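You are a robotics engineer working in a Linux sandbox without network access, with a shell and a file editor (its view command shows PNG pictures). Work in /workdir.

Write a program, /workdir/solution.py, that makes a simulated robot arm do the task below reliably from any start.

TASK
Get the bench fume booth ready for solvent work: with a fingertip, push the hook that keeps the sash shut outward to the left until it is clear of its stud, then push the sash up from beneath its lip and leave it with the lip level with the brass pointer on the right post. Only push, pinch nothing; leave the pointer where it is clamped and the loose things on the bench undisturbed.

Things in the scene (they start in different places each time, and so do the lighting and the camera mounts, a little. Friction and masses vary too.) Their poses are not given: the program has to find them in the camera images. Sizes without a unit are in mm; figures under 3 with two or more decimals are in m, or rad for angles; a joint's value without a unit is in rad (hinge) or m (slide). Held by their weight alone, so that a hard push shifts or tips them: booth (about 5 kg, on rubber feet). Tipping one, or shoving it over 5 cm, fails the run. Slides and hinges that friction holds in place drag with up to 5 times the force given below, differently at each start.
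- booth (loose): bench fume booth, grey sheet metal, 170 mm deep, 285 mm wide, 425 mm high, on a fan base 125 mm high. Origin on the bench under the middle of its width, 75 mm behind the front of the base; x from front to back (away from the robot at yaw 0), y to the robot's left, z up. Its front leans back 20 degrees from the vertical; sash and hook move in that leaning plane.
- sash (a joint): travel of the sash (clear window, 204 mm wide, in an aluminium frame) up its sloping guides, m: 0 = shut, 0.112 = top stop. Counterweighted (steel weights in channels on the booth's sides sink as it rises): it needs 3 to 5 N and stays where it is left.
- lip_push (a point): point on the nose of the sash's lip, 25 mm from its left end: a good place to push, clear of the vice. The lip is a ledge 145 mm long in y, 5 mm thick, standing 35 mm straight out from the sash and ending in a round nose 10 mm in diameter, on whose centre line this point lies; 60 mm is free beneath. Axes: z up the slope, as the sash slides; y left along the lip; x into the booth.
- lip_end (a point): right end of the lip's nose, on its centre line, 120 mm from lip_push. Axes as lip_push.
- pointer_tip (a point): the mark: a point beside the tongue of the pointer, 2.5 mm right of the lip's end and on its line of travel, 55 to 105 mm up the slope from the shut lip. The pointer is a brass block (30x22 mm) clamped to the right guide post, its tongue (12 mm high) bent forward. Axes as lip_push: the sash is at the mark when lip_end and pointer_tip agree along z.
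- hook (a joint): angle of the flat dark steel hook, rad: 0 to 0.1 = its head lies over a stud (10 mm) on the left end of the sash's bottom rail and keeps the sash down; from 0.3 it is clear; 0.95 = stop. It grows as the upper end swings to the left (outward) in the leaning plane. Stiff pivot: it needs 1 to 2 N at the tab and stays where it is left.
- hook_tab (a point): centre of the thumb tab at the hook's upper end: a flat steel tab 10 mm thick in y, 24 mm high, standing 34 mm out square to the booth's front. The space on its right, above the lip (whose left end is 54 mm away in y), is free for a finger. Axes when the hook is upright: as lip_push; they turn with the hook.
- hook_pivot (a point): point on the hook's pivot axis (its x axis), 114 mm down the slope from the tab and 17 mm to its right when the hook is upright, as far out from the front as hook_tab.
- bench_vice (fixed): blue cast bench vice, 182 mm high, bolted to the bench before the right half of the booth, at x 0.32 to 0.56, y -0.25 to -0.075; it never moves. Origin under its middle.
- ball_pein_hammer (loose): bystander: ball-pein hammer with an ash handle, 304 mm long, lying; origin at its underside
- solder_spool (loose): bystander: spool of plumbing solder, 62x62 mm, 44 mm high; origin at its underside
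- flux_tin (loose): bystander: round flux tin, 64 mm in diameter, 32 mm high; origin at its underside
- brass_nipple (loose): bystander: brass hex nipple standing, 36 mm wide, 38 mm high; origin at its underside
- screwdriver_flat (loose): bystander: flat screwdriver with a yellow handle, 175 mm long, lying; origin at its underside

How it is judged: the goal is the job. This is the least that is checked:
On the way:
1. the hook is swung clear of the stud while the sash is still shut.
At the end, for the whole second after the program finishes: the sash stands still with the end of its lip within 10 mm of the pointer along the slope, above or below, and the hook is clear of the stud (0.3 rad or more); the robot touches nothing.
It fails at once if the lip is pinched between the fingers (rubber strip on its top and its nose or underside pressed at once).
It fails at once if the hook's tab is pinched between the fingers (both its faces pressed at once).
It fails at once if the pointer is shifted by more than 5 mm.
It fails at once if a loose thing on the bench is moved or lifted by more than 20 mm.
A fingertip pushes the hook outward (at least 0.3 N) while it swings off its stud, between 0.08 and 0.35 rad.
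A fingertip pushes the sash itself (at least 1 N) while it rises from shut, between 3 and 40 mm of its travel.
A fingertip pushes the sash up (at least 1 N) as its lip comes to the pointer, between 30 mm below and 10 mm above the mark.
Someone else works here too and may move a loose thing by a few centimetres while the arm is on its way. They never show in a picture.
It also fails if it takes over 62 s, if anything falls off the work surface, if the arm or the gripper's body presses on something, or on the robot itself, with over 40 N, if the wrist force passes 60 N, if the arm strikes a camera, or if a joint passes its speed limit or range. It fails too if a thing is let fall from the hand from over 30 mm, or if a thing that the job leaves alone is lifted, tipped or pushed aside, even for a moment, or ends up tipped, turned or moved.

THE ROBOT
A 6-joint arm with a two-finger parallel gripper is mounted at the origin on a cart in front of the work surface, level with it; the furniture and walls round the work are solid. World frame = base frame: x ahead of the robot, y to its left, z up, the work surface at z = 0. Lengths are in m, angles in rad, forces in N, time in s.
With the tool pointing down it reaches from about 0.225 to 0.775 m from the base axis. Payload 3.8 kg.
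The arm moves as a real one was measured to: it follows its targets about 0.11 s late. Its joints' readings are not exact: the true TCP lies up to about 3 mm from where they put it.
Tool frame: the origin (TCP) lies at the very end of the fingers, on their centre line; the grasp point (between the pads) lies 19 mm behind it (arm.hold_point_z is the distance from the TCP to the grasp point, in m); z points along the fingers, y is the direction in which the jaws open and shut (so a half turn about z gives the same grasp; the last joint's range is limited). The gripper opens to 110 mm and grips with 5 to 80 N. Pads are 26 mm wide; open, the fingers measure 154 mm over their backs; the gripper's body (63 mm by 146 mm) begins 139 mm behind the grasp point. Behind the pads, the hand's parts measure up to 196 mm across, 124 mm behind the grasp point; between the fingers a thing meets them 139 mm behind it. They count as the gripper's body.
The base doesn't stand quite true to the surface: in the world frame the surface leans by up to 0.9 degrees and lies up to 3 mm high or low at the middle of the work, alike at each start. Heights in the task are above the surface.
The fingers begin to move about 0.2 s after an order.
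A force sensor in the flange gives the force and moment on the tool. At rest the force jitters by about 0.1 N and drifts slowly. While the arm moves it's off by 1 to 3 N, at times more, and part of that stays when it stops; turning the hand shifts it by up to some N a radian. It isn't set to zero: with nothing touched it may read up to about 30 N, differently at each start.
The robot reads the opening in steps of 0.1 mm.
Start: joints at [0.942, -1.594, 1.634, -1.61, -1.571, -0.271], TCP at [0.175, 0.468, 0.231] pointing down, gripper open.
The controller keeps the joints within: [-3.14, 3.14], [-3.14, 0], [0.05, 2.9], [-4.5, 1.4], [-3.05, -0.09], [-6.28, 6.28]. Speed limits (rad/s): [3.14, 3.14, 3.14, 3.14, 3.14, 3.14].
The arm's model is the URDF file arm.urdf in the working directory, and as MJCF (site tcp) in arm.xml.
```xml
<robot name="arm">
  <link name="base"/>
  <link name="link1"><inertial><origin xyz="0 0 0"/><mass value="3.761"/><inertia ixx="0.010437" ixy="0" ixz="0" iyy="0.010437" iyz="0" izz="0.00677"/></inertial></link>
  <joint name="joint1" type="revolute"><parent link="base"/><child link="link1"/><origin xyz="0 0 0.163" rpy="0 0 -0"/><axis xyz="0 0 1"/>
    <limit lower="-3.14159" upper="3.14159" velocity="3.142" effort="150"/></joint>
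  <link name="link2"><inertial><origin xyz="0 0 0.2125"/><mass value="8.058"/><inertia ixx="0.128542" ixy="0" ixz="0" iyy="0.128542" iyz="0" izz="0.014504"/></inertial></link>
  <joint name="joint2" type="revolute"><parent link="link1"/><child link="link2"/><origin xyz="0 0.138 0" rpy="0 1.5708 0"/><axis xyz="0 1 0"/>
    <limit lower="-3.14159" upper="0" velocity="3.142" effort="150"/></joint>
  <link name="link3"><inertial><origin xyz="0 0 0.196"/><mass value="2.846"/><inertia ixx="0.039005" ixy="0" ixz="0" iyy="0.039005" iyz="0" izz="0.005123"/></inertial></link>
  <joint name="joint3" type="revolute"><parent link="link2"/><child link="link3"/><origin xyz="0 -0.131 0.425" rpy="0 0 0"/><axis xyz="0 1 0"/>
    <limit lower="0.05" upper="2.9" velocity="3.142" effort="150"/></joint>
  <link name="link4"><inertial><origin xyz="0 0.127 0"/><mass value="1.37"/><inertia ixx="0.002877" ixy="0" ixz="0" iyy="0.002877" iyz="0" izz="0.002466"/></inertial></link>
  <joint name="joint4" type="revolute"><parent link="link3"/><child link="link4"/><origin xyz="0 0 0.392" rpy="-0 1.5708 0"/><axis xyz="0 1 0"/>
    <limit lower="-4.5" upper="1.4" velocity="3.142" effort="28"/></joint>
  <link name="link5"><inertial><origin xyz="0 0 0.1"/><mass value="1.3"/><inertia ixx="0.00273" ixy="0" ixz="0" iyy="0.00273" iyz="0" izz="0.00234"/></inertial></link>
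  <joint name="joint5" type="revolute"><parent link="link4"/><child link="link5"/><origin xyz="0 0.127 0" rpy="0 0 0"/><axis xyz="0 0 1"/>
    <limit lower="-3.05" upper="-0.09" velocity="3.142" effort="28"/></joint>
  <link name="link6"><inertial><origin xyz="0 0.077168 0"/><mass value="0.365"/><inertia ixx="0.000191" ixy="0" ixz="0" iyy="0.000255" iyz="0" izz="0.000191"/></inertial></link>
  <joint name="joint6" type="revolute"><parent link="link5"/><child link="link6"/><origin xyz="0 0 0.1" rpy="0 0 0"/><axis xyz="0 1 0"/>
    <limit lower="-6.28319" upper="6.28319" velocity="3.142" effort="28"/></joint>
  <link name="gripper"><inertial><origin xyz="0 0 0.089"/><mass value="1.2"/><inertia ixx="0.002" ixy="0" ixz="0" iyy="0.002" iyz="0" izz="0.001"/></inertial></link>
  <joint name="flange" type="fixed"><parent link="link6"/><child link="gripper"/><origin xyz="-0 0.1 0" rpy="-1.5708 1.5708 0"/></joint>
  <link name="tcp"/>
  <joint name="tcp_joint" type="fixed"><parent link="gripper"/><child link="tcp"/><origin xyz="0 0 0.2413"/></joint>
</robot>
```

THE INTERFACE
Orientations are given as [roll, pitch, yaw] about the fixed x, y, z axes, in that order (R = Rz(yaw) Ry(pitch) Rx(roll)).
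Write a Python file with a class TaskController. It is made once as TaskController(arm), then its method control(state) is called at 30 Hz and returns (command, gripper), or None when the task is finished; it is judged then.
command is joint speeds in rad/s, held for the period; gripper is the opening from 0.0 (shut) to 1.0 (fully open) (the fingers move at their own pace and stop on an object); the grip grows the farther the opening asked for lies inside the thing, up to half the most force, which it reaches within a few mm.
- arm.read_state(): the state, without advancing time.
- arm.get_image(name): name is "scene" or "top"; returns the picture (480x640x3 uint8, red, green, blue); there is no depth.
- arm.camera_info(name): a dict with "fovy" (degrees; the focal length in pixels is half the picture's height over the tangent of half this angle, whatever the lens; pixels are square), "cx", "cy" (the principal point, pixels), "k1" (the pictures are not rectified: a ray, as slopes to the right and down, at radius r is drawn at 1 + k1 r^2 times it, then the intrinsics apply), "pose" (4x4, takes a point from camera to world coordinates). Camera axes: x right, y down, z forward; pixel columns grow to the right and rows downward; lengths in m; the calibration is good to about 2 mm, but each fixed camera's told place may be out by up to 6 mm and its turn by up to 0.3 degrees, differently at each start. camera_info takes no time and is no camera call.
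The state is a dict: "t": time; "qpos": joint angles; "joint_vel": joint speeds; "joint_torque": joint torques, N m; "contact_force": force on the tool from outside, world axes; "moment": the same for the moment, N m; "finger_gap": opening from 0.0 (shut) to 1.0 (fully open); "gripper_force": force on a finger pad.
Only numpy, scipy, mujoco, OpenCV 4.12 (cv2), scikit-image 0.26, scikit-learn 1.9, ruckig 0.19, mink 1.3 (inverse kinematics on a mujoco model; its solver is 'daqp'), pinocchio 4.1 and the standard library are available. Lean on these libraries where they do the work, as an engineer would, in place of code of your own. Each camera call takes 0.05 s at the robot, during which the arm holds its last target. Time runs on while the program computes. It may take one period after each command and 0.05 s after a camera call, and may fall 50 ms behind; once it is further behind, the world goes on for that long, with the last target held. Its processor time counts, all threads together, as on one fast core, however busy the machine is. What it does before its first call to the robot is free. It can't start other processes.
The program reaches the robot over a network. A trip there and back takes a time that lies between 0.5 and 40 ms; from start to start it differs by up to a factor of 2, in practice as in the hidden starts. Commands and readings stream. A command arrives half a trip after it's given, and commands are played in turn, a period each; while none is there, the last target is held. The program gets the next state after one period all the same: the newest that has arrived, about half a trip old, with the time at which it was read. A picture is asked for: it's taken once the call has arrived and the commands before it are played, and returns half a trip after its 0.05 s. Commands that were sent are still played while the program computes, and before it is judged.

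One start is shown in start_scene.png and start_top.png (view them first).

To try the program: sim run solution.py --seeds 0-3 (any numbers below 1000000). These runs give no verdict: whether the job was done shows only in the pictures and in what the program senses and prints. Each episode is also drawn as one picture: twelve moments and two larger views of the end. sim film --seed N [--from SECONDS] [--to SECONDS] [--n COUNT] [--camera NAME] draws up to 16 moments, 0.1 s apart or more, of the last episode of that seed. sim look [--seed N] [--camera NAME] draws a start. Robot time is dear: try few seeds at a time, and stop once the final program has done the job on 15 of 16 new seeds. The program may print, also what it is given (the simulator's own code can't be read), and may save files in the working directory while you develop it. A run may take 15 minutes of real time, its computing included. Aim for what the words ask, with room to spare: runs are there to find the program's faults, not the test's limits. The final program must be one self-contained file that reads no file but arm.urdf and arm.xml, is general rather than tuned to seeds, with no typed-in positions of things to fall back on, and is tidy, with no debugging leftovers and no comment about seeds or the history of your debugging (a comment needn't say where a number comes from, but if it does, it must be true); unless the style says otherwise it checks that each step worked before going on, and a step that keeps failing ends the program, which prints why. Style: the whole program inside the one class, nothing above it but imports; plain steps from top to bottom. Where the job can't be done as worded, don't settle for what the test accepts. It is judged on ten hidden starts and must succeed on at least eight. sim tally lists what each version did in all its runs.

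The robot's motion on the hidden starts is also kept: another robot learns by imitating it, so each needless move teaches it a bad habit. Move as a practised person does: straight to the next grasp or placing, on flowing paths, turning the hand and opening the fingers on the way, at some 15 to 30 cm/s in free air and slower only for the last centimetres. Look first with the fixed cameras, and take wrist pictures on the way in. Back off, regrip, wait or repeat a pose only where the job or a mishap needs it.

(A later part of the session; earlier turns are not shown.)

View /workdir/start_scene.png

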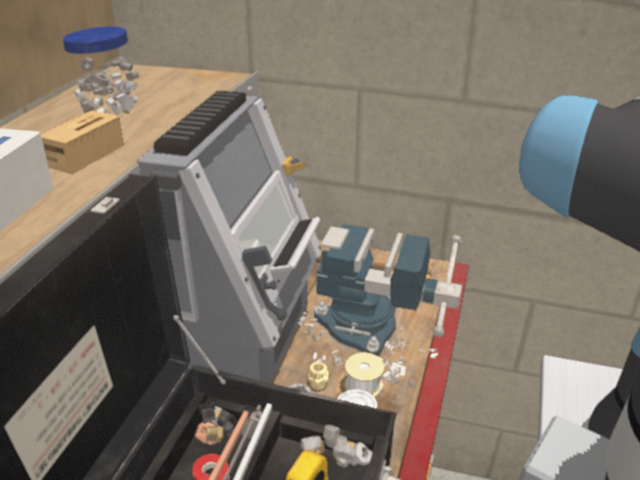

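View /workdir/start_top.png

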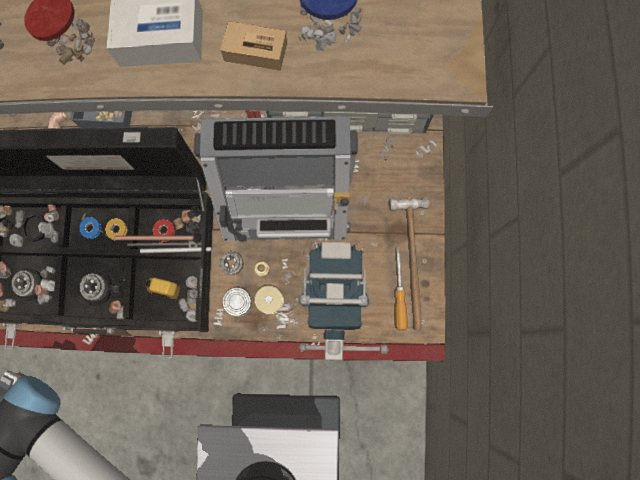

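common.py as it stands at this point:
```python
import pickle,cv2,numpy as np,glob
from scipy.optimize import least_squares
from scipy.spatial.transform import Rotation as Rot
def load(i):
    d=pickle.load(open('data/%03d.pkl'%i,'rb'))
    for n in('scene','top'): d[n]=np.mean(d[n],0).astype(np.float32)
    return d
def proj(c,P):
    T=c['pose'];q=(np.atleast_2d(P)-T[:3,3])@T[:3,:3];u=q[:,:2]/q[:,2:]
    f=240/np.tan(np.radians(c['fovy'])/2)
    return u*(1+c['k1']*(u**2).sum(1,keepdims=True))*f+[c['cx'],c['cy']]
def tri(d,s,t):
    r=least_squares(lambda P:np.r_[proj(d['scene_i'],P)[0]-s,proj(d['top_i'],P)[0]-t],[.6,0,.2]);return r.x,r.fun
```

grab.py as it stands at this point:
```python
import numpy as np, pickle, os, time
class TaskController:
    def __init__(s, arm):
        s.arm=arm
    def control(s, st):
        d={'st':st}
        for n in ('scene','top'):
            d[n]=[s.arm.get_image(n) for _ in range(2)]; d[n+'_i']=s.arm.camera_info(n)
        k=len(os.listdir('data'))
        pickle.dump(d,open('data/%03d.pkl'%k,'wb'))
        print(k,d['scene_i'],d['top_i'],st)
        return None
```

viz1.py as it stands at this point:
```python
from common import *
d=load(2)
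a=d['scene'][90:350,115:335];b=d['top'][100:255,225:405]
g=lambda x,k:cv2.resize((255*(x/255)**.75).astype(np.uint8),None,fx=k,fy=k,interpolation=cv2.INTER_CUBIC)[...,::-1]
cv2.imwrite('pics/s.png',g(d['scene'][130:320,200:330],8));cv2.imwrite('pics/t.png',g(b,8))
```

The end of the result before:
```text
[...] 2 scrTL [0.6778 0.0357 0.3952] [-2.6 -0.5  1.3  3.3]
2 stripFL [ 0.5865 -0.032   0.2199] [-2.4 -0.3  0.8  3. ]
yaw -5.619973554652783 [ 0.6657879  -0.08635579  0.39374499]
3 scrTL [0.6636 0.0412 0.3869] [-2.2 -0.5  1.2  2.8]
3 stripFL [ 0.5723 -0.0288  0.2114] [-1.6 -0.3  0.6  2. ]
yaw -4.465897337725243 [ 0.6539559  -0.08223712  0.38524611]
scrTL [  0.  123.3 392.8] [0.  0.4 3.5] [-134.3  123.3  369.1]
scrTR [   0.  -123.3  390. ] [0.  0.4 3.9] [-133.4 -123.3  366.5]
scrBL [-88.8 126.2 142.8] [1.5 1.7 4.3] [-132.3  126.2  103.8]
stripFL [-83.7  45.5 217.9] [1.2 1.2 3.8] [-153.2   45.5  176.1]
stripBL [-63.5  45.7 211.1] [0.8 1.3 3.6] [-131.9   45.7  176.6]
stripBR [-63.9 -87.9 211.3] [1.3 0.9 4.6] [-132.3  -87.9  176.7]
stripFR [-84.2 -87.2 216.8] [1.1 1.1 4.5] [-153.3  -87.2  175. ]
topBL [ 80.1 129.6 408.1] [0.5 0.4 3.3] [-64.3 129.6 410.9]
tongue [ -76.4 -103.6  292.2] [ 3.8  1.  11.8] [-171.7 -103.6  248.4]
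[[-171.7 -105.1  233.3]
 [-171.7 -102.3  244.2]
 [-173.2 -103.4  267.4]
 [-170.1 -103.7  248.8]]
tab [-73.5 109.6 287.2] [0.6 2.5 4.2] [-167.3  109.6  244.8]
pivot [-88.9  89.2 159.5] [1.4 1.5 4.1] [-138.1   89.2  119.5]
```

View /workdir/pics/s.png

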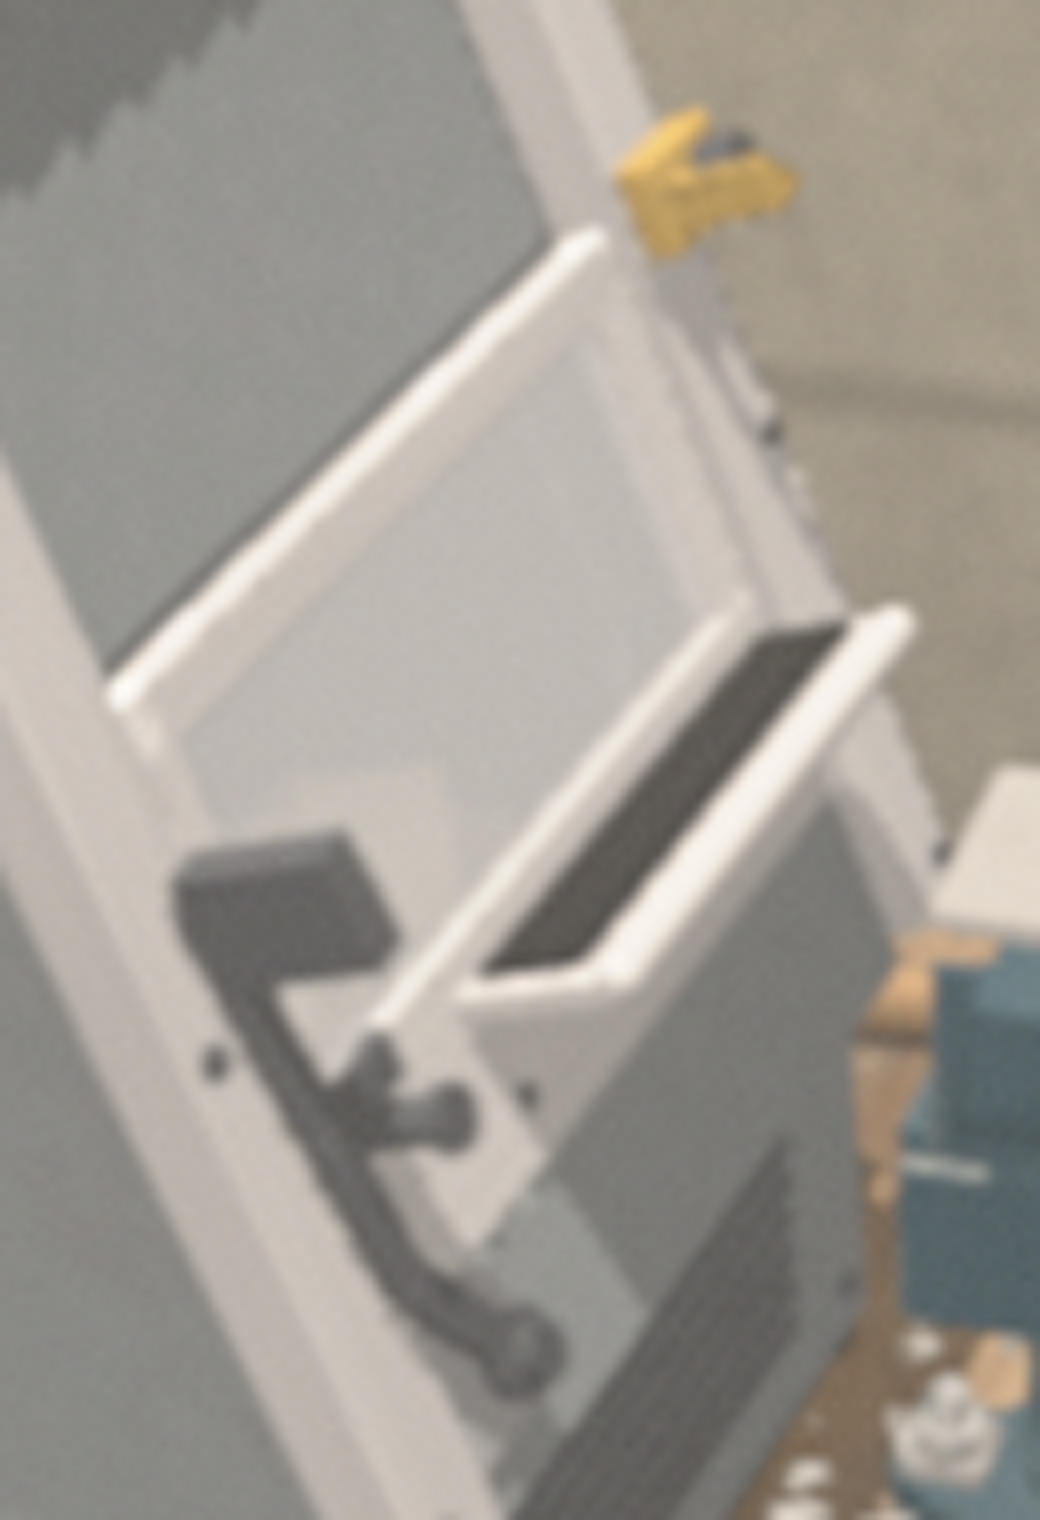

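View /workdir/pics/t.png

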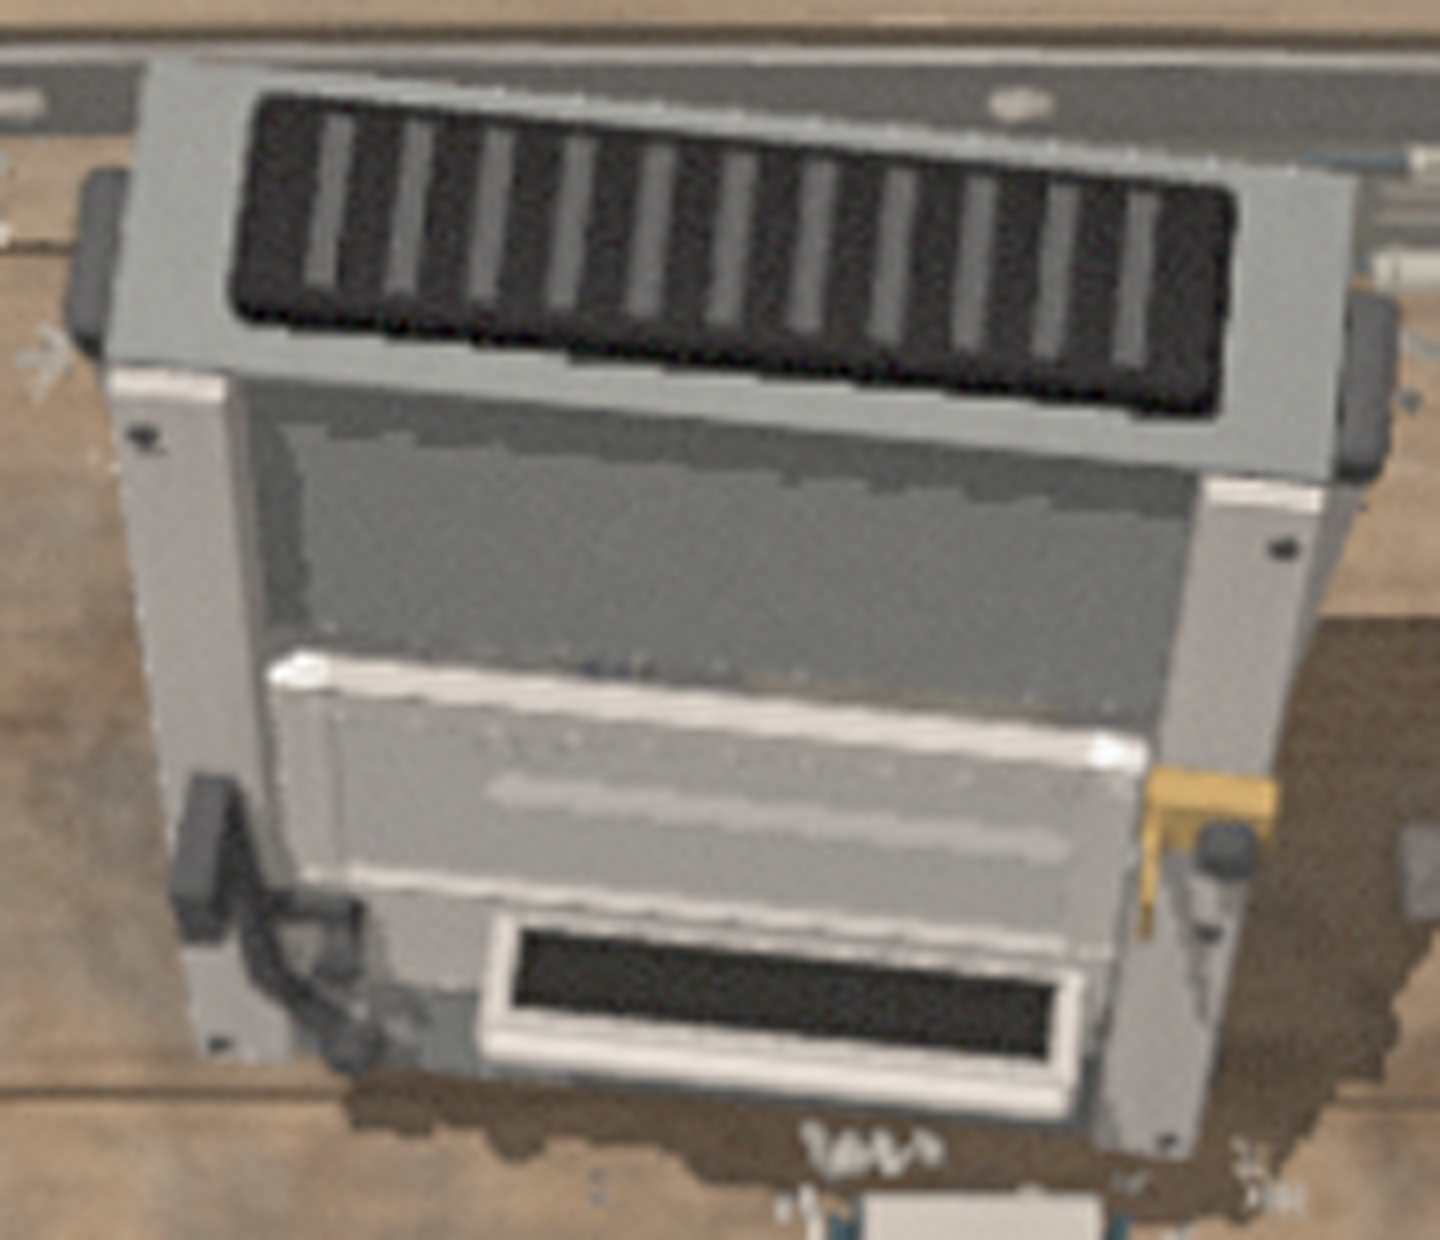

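```bash
cd /workdir; cat > kin.py <<'E'
import mujoco,numpy as np,re
from scipy.spatial.transform import Rotation as Rot
x=open('arm.xml').read()
C=lambda n,s,p,q='1 0 0 0':f'<geom name="{n}" type="capsule" size="{s}" pos="{p}" quat="{q}"/>'
Q='1 1 0 0'
G={'joint1':C('sh','.06 .06','0 0 -.04'),'joint2':C('ua0','.06 .06','0 -.04 0',Q)+C('ua','.05 .2','0 0 .2'),
'joint3':C('fa0','.055 .06','0 .08 0',Q)+C('fa','.04 .19','0 0 .2'),'joint4':C('w1','.04 .07','0 .05 0',Q),
'joint5':C('w2a','.04 .05','0 .0 .04')+C('w2','.04 .04','0 .02 .1',Q),'joint6':C('w3','.04 .02','0 .08 0',Q)}
for k,v in G.items(): x=x.replace(f'<joint name="{k}"',v+f'<joint name="{k}"')
x=x.replace('<site name="tcp"','<geom name="body" type="box" size=".032 .098 .055" pos="0 0 .055"/><geom name="fing" type="box" size=".013 .022 .065" pos="0 0 .176"/><site name="tcp"')
x=x.replace('<worldbody>','<worldbody><geom name="vice" type="box" size=".12 .0875 .091" pos=".44 -.1625 .091"/><geom name="tbox" type="box" size=".13 .3 .08" pos=".48 .42 .08"/><geom name="base" type="cylinder" size=".075 .05" pos="0 0 .05"/>')
m=mujoco.MjModel.from_xml_string(x);d=mujoco.MjData(m)
q0=np.array([0.942,-1.594,1.634,-1.61,-1.571,-0.271])
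def fk(q):
    d.qpos[:]=q;mujoco.mj_kinematics(m,d);mujoco.mj_comPos(m,d);return d.site_xpos[0].copy(),d.site_xmat[0].reshape(3,3).copy()
def ik(p,R,q):
    q=q.copy();J=np.zeros((6,6))
    for i in range(200):
        a,B=fk(q);e=np.r_[p-a,Rot.from_matrix(R@B.T).as_rotvec()]
        if np.abs(e).max()<1e-6:break
        mujoco.mj_jacSite(m,d,J[:3],J[3:],0);s=np.linalg.solve(J.T@J+1e-5*np.eye(6),J.T@e);q+=s*min(1,.1/np.abs(s).max())
    return q
def dist(a,b):return mujoco.mj_geomDistance(m,d,m.geom(a).id,m.geom(b).id,1,None)
def clear():
    P=[(a,b) for a in('w1','w2','w2a','w3','body') for b in('sh','ua0','ua','base')]+[('body','fa'),('w3','fa'),('w2','fa'),('fa','sh')]
    E=[(a,b) for a in('w1','w2','w2a','w3','body','fa','fing') for b in('vice','tbox')]
    return [min((round(dist(*p),3),p) for p in L) for L in (P,E)]
def hand(yaw,pitch,s=1):
    return Rot.from_euler('ZY',[yaw,pitch+90],degrees=True).as_matrix()@np.diag([s,s,1])
if __name__=='__main__':
    print(fk(q0))
    for pitch in(20,30,35,40,50):
      for yaw in (7,0,-15,-30):
        for p in ([.545,-.06,.185],[.6,.06,.28]):
            q=ik(np.array(p),hand(yaw,pitch),np.array([-.3,-1.7,2.4,-3.2,-1.3,-1.57]));print(pitch,yaw,p,q.round(2),clear())
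E
python3 kin.py
python3 - <<'E'
from common import *
d=load(2)
cv2.imwrite('pics/s.png',np.hstack([cv2.resize(d[n],None,fx=1.5,fy=1.5) for n in('scene','top')])[...,::-1])
E
```

View /workdir/pics/s.png

```text
(array([0.17492058, 0.46822367, 0.23082812]), array([[-3.50214205e-01, -9.36669586e-01, -3.11420514e-04],
       [-9.36669271e-01,  3.50214343e-01, -7.68467830e-04],
       [ 8.28864375e-04,  2.25696757e-05, -9.99999656e-01]]))
20 7 [0.545, -0.06, 0.185] [-0.98 -1.57  2.76 -3.65 -0.57 -0.6 ] [(0.048, ('w2a', 'ua0')), (-0.009, ('fing', 'vice'))]
20 7 [0.6, 0.06, 0.28] [-0.42 -1.73  2.52 -3.53 -1.06 -0.2 ] [(0.065, ('w2', 'fa')), (0.115, ('body', 'vice'))]
20 0 [0.545, -0.06, 0.185] [-0.88 -1.53  2.78 -3.88 -0.76 -0.39] [(0.042, ('w2a', 'ua0')), (-0.007, ('fing', 'vice'))]
20 0 [0.6, 0.06, 0.28] [-0.28 -1.7   2.5  -3.58 -1.31 -0.1 ] [(0.067, ('w2', 'fa')), (0.114, ('fing', 'tbox'))]
20 -15 [0.545, -0.06, 0.185] [-0.51 -1.45  2.74 -4.07 -1.34 -0.08] [(0.05, ('w2', 'fa')), (-0.006, ('fing', 'vice'))]
20 -15 [0.6, 0.06, 0.28] [ 0.03 -1.6   2.41 -3.59 -1.85  0.1 ] [(0.053, ('body', 'fa')), (0.113, ('w1', 'vice'))]
20 -30 [0.545, -0.06, 0.185] [-0.13 -1.36  2.6  -4.   -1.94  0.14] [(0.041, ('body', 'fa')), (-0.003, ('fing', 'vice'))]
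20 -30 [0.6, 0.06, 0.28] [ 0.25 -1.46  2.25 -3.46 -2.29  0.32] [(0.004, ('body', 'fa')), (0.115, ('fing', 'tbox'))]
30 7 [0.545, -0.06, 0.185] [-0.89 -1.83  2.65 -3.14 -0.75 -0.67] [(0.07, ('w2', 'fa')), (-0.008, ('fing', 'vice'))]
30 7 [0.6, 0.06, 0.28] [-0.37 -1.84  2.39 -3.11 -1.15 -0.26] [(0.076, ('w2', 'fa')), (0.116, ('fing', 'tbox'))]
30 0 [0.545, -0.06, 0.185] [-0.79 -1.81  2.67 -3.32 -0.91 -0.46] [(0.069, ('w2', 'fa')), (-0.007, ('fing', 'vice'))]
30 0 [0.6, 0.06, 0.28] [-0.25 -1.81  2.38 -3.17 -1.35 -0.13] [(0.078, ('w2', 'fa')), (0.115, ('fing', 'tbox'))]
30 -15 [0.545, -0.06, 0.185] [-0.48 -1.72  2.65 -3.54 -1.38 -0.11] [(0.07, ('w2', 'fa')), (-0.006, ('fing', 'vice'))]
30 -15 [0.6, 0.06, 0.28] [ 0.01 -1.72  2.31 -3.19 -1.8   0.14] [(0.056, ('body', 'fa')), (0.115, ('fing', 'tbox'))]
30 -30 [0.545, -0.06, 0.185] [-0.16 -1.6   2.54 -3.53 -1.88  0.19] [(0.046, ('body', 'fa')), (-0.003, ('fing', 'vice'))]
30 -30 [0.6, 0.06, 0.28] [ 0.2  -1.59  2.18 -3.07 -2.18  0.42] [(0.011, ('body', 'fa')), (0.115, ('fing', 'tbox'))]
35 7 [0.545, -0.06, 0.185] [-0.83 -1.88  2.57 -2.96 -0.84 -0.68] [(0.072, ('w2', 'fa')), (-0.007, ('fing', 'vice'))]
35 7 [0.6, 0.06, 0.28] [-0.35 -1.85  2.31 -2.94 -1.19 -0.28] [(0.077, ('w2', 'fa')), (0.116, ('fing', 'tbox'))]
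35 0 [0.545, -0.06, 0.185] [-0.74 -1.87  2.6  -3.11 -0.99 -0.48] [(0.073, ('w2', 'fa')), (-0.007, ('fing', 'vice'))]
35 0 [0.6, 0.06, 0.28] [-0.24 -1.83  2.31 -2.99 -1.38 -0.14] [(0.08, ('w2', 'fa')), (0.116, ('fing', 'tbox'))]
35 -15 [0.545, -0.06, 0.185] [-0.46 -1.79  2.58 -3.31 -1.41 -0.12] [(0.076, ('w2', 'fa')), (-0.006, ('fing', 'vice'))]
35 -15 [0.6, 0.06, 0.28] [-0.   -1.75  2.24 -3.01 -1.78  0.15] [(0.058, ('body', 'fa')), (0.116, ('fing', 'tbox'))]
35 -30 [0.545, -0.06, 0.185] [-0.18 -1.68  2.49 -3.32 -1.85  0.2 ] [(0.049, ('body', 'fa')), (-0.003, ('fing', 'vice'))]
35 -30 [0.6, 0.06, 0.28] [ 0.18 -1.63  2.12 -2.89 -2.13  0.45] [(0.017, ('body', 'fa')), (0.116, ('fing', 'tbox'))]
40 7 [0.545, -0.06, 0.185] [-0.77 -1.9   2.49 -2.81 -0.93 -0.68] [(0.074, ('w2', 'fa')), (-0.007, ('fing', 'vice'))]
40 7 [0.6, 0.06, 0.28] [-0.32 -1.85  2.23 -2.77 -1.24 -0.3 ] [(0.078, ('w2', 'fa')), (0.117, ('fing', 'tbox'))]
40 0 [0.545, -0.06, 0.185] [-0.69 -1.89  2.52 -2.94 -1.06 -0.49] [(0.075, ('w2', 'fa')), (-0.007, ('fing', 'vice'))]
40 0 [0.6, 0.06, 0.28] [-0.22 -1.83  2.23 -2.82 -1.4  -0.15] [(0.08, ('w2', 'fa')), (0.117, ('fing', 'tbox'))]
40 -15 [0.545, -0.06, 0.185] [-0.45 -1.83  2.51 -3.11 -1.43 -0.12] [(0.08, ('w2', 'fa')), (-0.005, ('fing', 'vice'))]
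40 -15 [0.6, 0.06, 0.28] [-0.02 -1.76  2.17 -2.84 -1.76  0.16] [(0.061, ('body', 'fa')), (0.116, ('fing', 'tbox'))]
40 -30 [0.545, -0.06, 0.185] [-0.2  -1.73  2.43 -3.12 -1.81  0.21] [(0.053, ('body', 'fa')), (-0.002, ('fing', 'vice'))]
40 -30 [0.6, 0.06, 0.28] [ 0.15 -1.65  2.06 -2.73 -2.07  0.47] [(0.024, ('body', 'fa')), (0.116, ('fing', 'tbox'))]
50 7 [0.545, -0.06, 0.185] [-0.67 -1.87  2.33 -2.56 -1.1  -0.66] [(0.076, ('w2', 'fa')), (-0.005, ('fing', 'vice'))]
50 7 [0.6, 0.06, 0.28] [-0.27 -1.81  2.05 -2.48 -1.32 -0.31] [(0.08, ('w2', 'fa')), (0.119, ('fing', 'tbox'))]
50 0 [0.545, -0.06, 0.185] [-0.6  -1.88  2.35 -2.65 -1.2  -0.48] [(0.078, ('w2', 'fa')), (-0.005, ('fing', 'vice'))]
50 0 [0.6, 0.06, 0.28] [-0.2  -1.8   2.05 -2.52 -1.44 -0.15] [(0.081, ('w2', 'fa')), (0.118, ('fing', 'tbox'))]
50 -15 [0.545, -0.06, 0.185] [-0.42 -1.85  2.35 -2.77 -1.47 -0.12] [(0.081, ('w2', 'fa')), (-0.005, ('fing', 'vice'))]
50 -15 [0.6, 0.06, 0.28] [-0.04 -1.74  2.01 -2.52 -1.71  0.17] [(0.065, ('body', 'fa')), (0.118, ('fing', 'tbox'))]
50 -30 [0.545, -0.06, 0.185] [-0.24 -1.77  2.29 -2.77 -1.75  0.22] [(0.06, ('body', 'fa')), (-0.002, ('fing', 'vice'))]
50 -30 [0.6, 0.06, 0.28] [ 0.09 -1.66  1.92 -2.44 -1.95  0.49] [(0.037, ('body', 'fa')), (0.117, ('fing', 'tbox'))]
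[ WARN:0@0.353] global loadsave.cpp:1063 imwrite_ Unsupported depth image for selected encoder is fallbacked to CV_8U.
```

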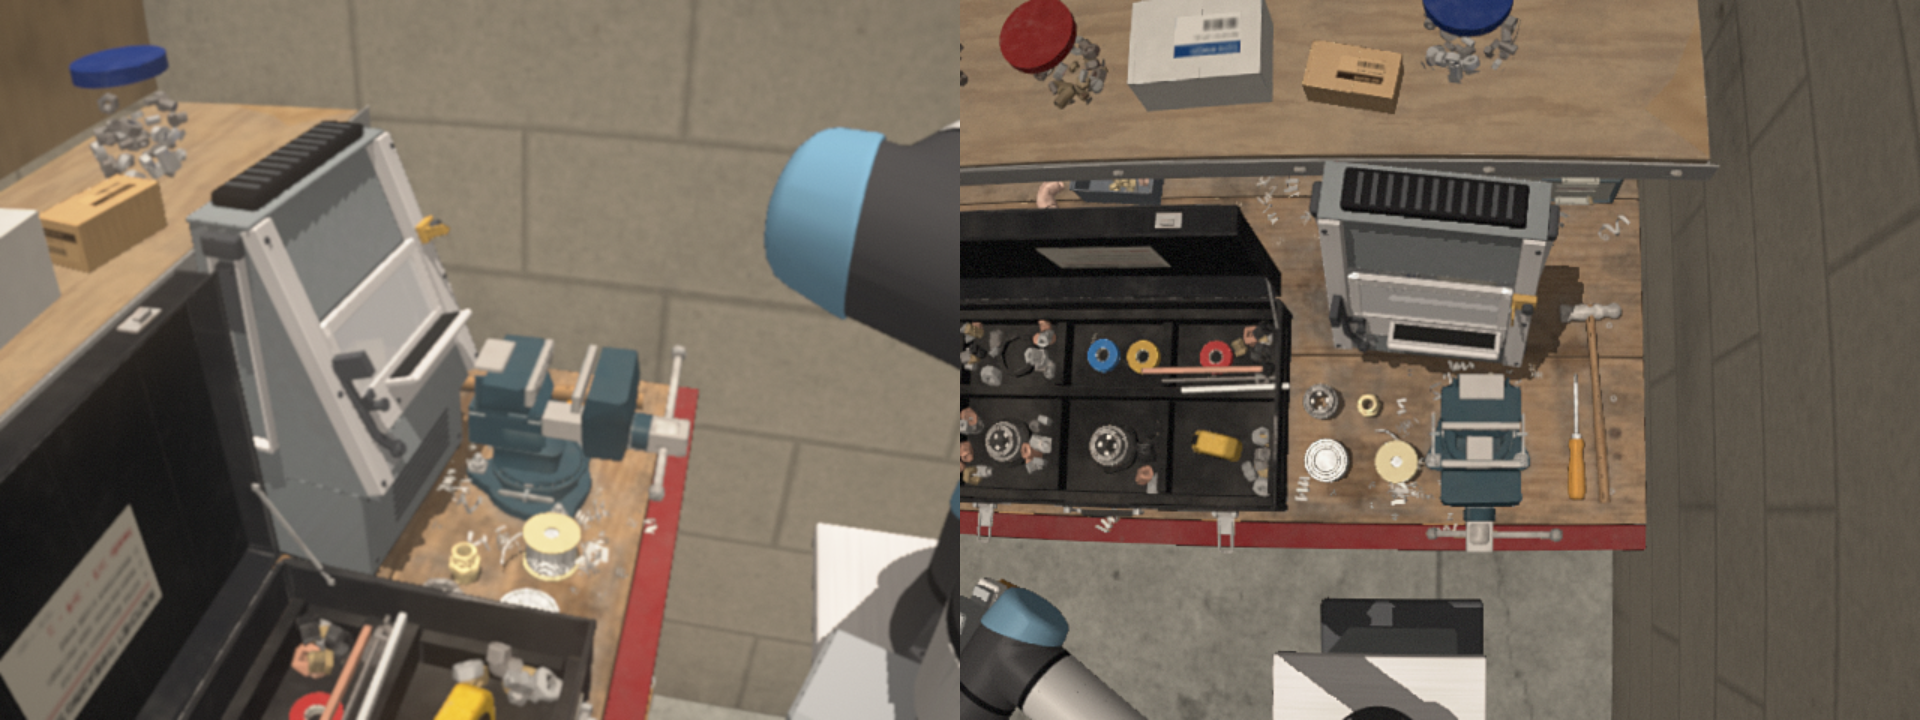

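```bash
cd /workdir; sim run grab.py --seeds 4-11 | grep -c ran; python3 - <<'E'
from common import *
d=load(2)
for n,s,t in [('tbox front corner',(595,622),(1287,508)),('strut top',(255,487),(1268,282)),('strut bot',(331,581),(1277,340)),('jaw',(527,392),(1440,428)),('anvil',(476,363),(1460,375)),('latch',(139,320),(1168,220))]:
    print(n,tri(d,np.array(s)/1.5,(np.array(t)-[960,0])/1.5))
S=[];T=[]
for i in range(4,12):
    d=load(i);S.append(cv2.resize(d['scene'][70:400,130:370],None,fx=2,fy=2));T.append(cv2.resize(d['top'][80:280,160:400],None,fx=2,fy=2))
cv2.imwrite('pics/s.png',np.vstack([np.hstack(S[:4]),np.hstack(T[:4]),np.hstack(S[4:]),np.hstack(T[4:])])[...,::-1].astype(np.uint8))
E
```

View /workdir/pics/s.png

```text
8
tbox front corner (array([0.36298105, 0.12420932, 0.09000584]), array([-2.63717791, -0.26607129,  0.38033303,  4.14477562]))
strut top (array([0.66997744, 0.13908601, 0.2003589 ]), array([-0.65642432, -0.10072663,  0.3571138 ,  0.93483822]))
strut bot (array([0.60844395, 0.14314889, 0.09889727]), array([-0.83627162, -0.11223174,  0.37776817,  1.23194518]))
jaw (array([ 0.47564409, -0.09274948,  0.17455318]), array([-1.18716473, -0.1275793 ,  0.25181656,  1.48678484]))
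anvil (array([ 0.54165582, -0.12010619,  0.18374129]), array([-2.79541982, -0.33695211,  0.71862407,  3.3657039 ]))
latch (array([0.68604371, 0.21252018, 0.41835666]), array([-2.44983643, -0.49270853,  1.90531698,  3.60240482]))
```

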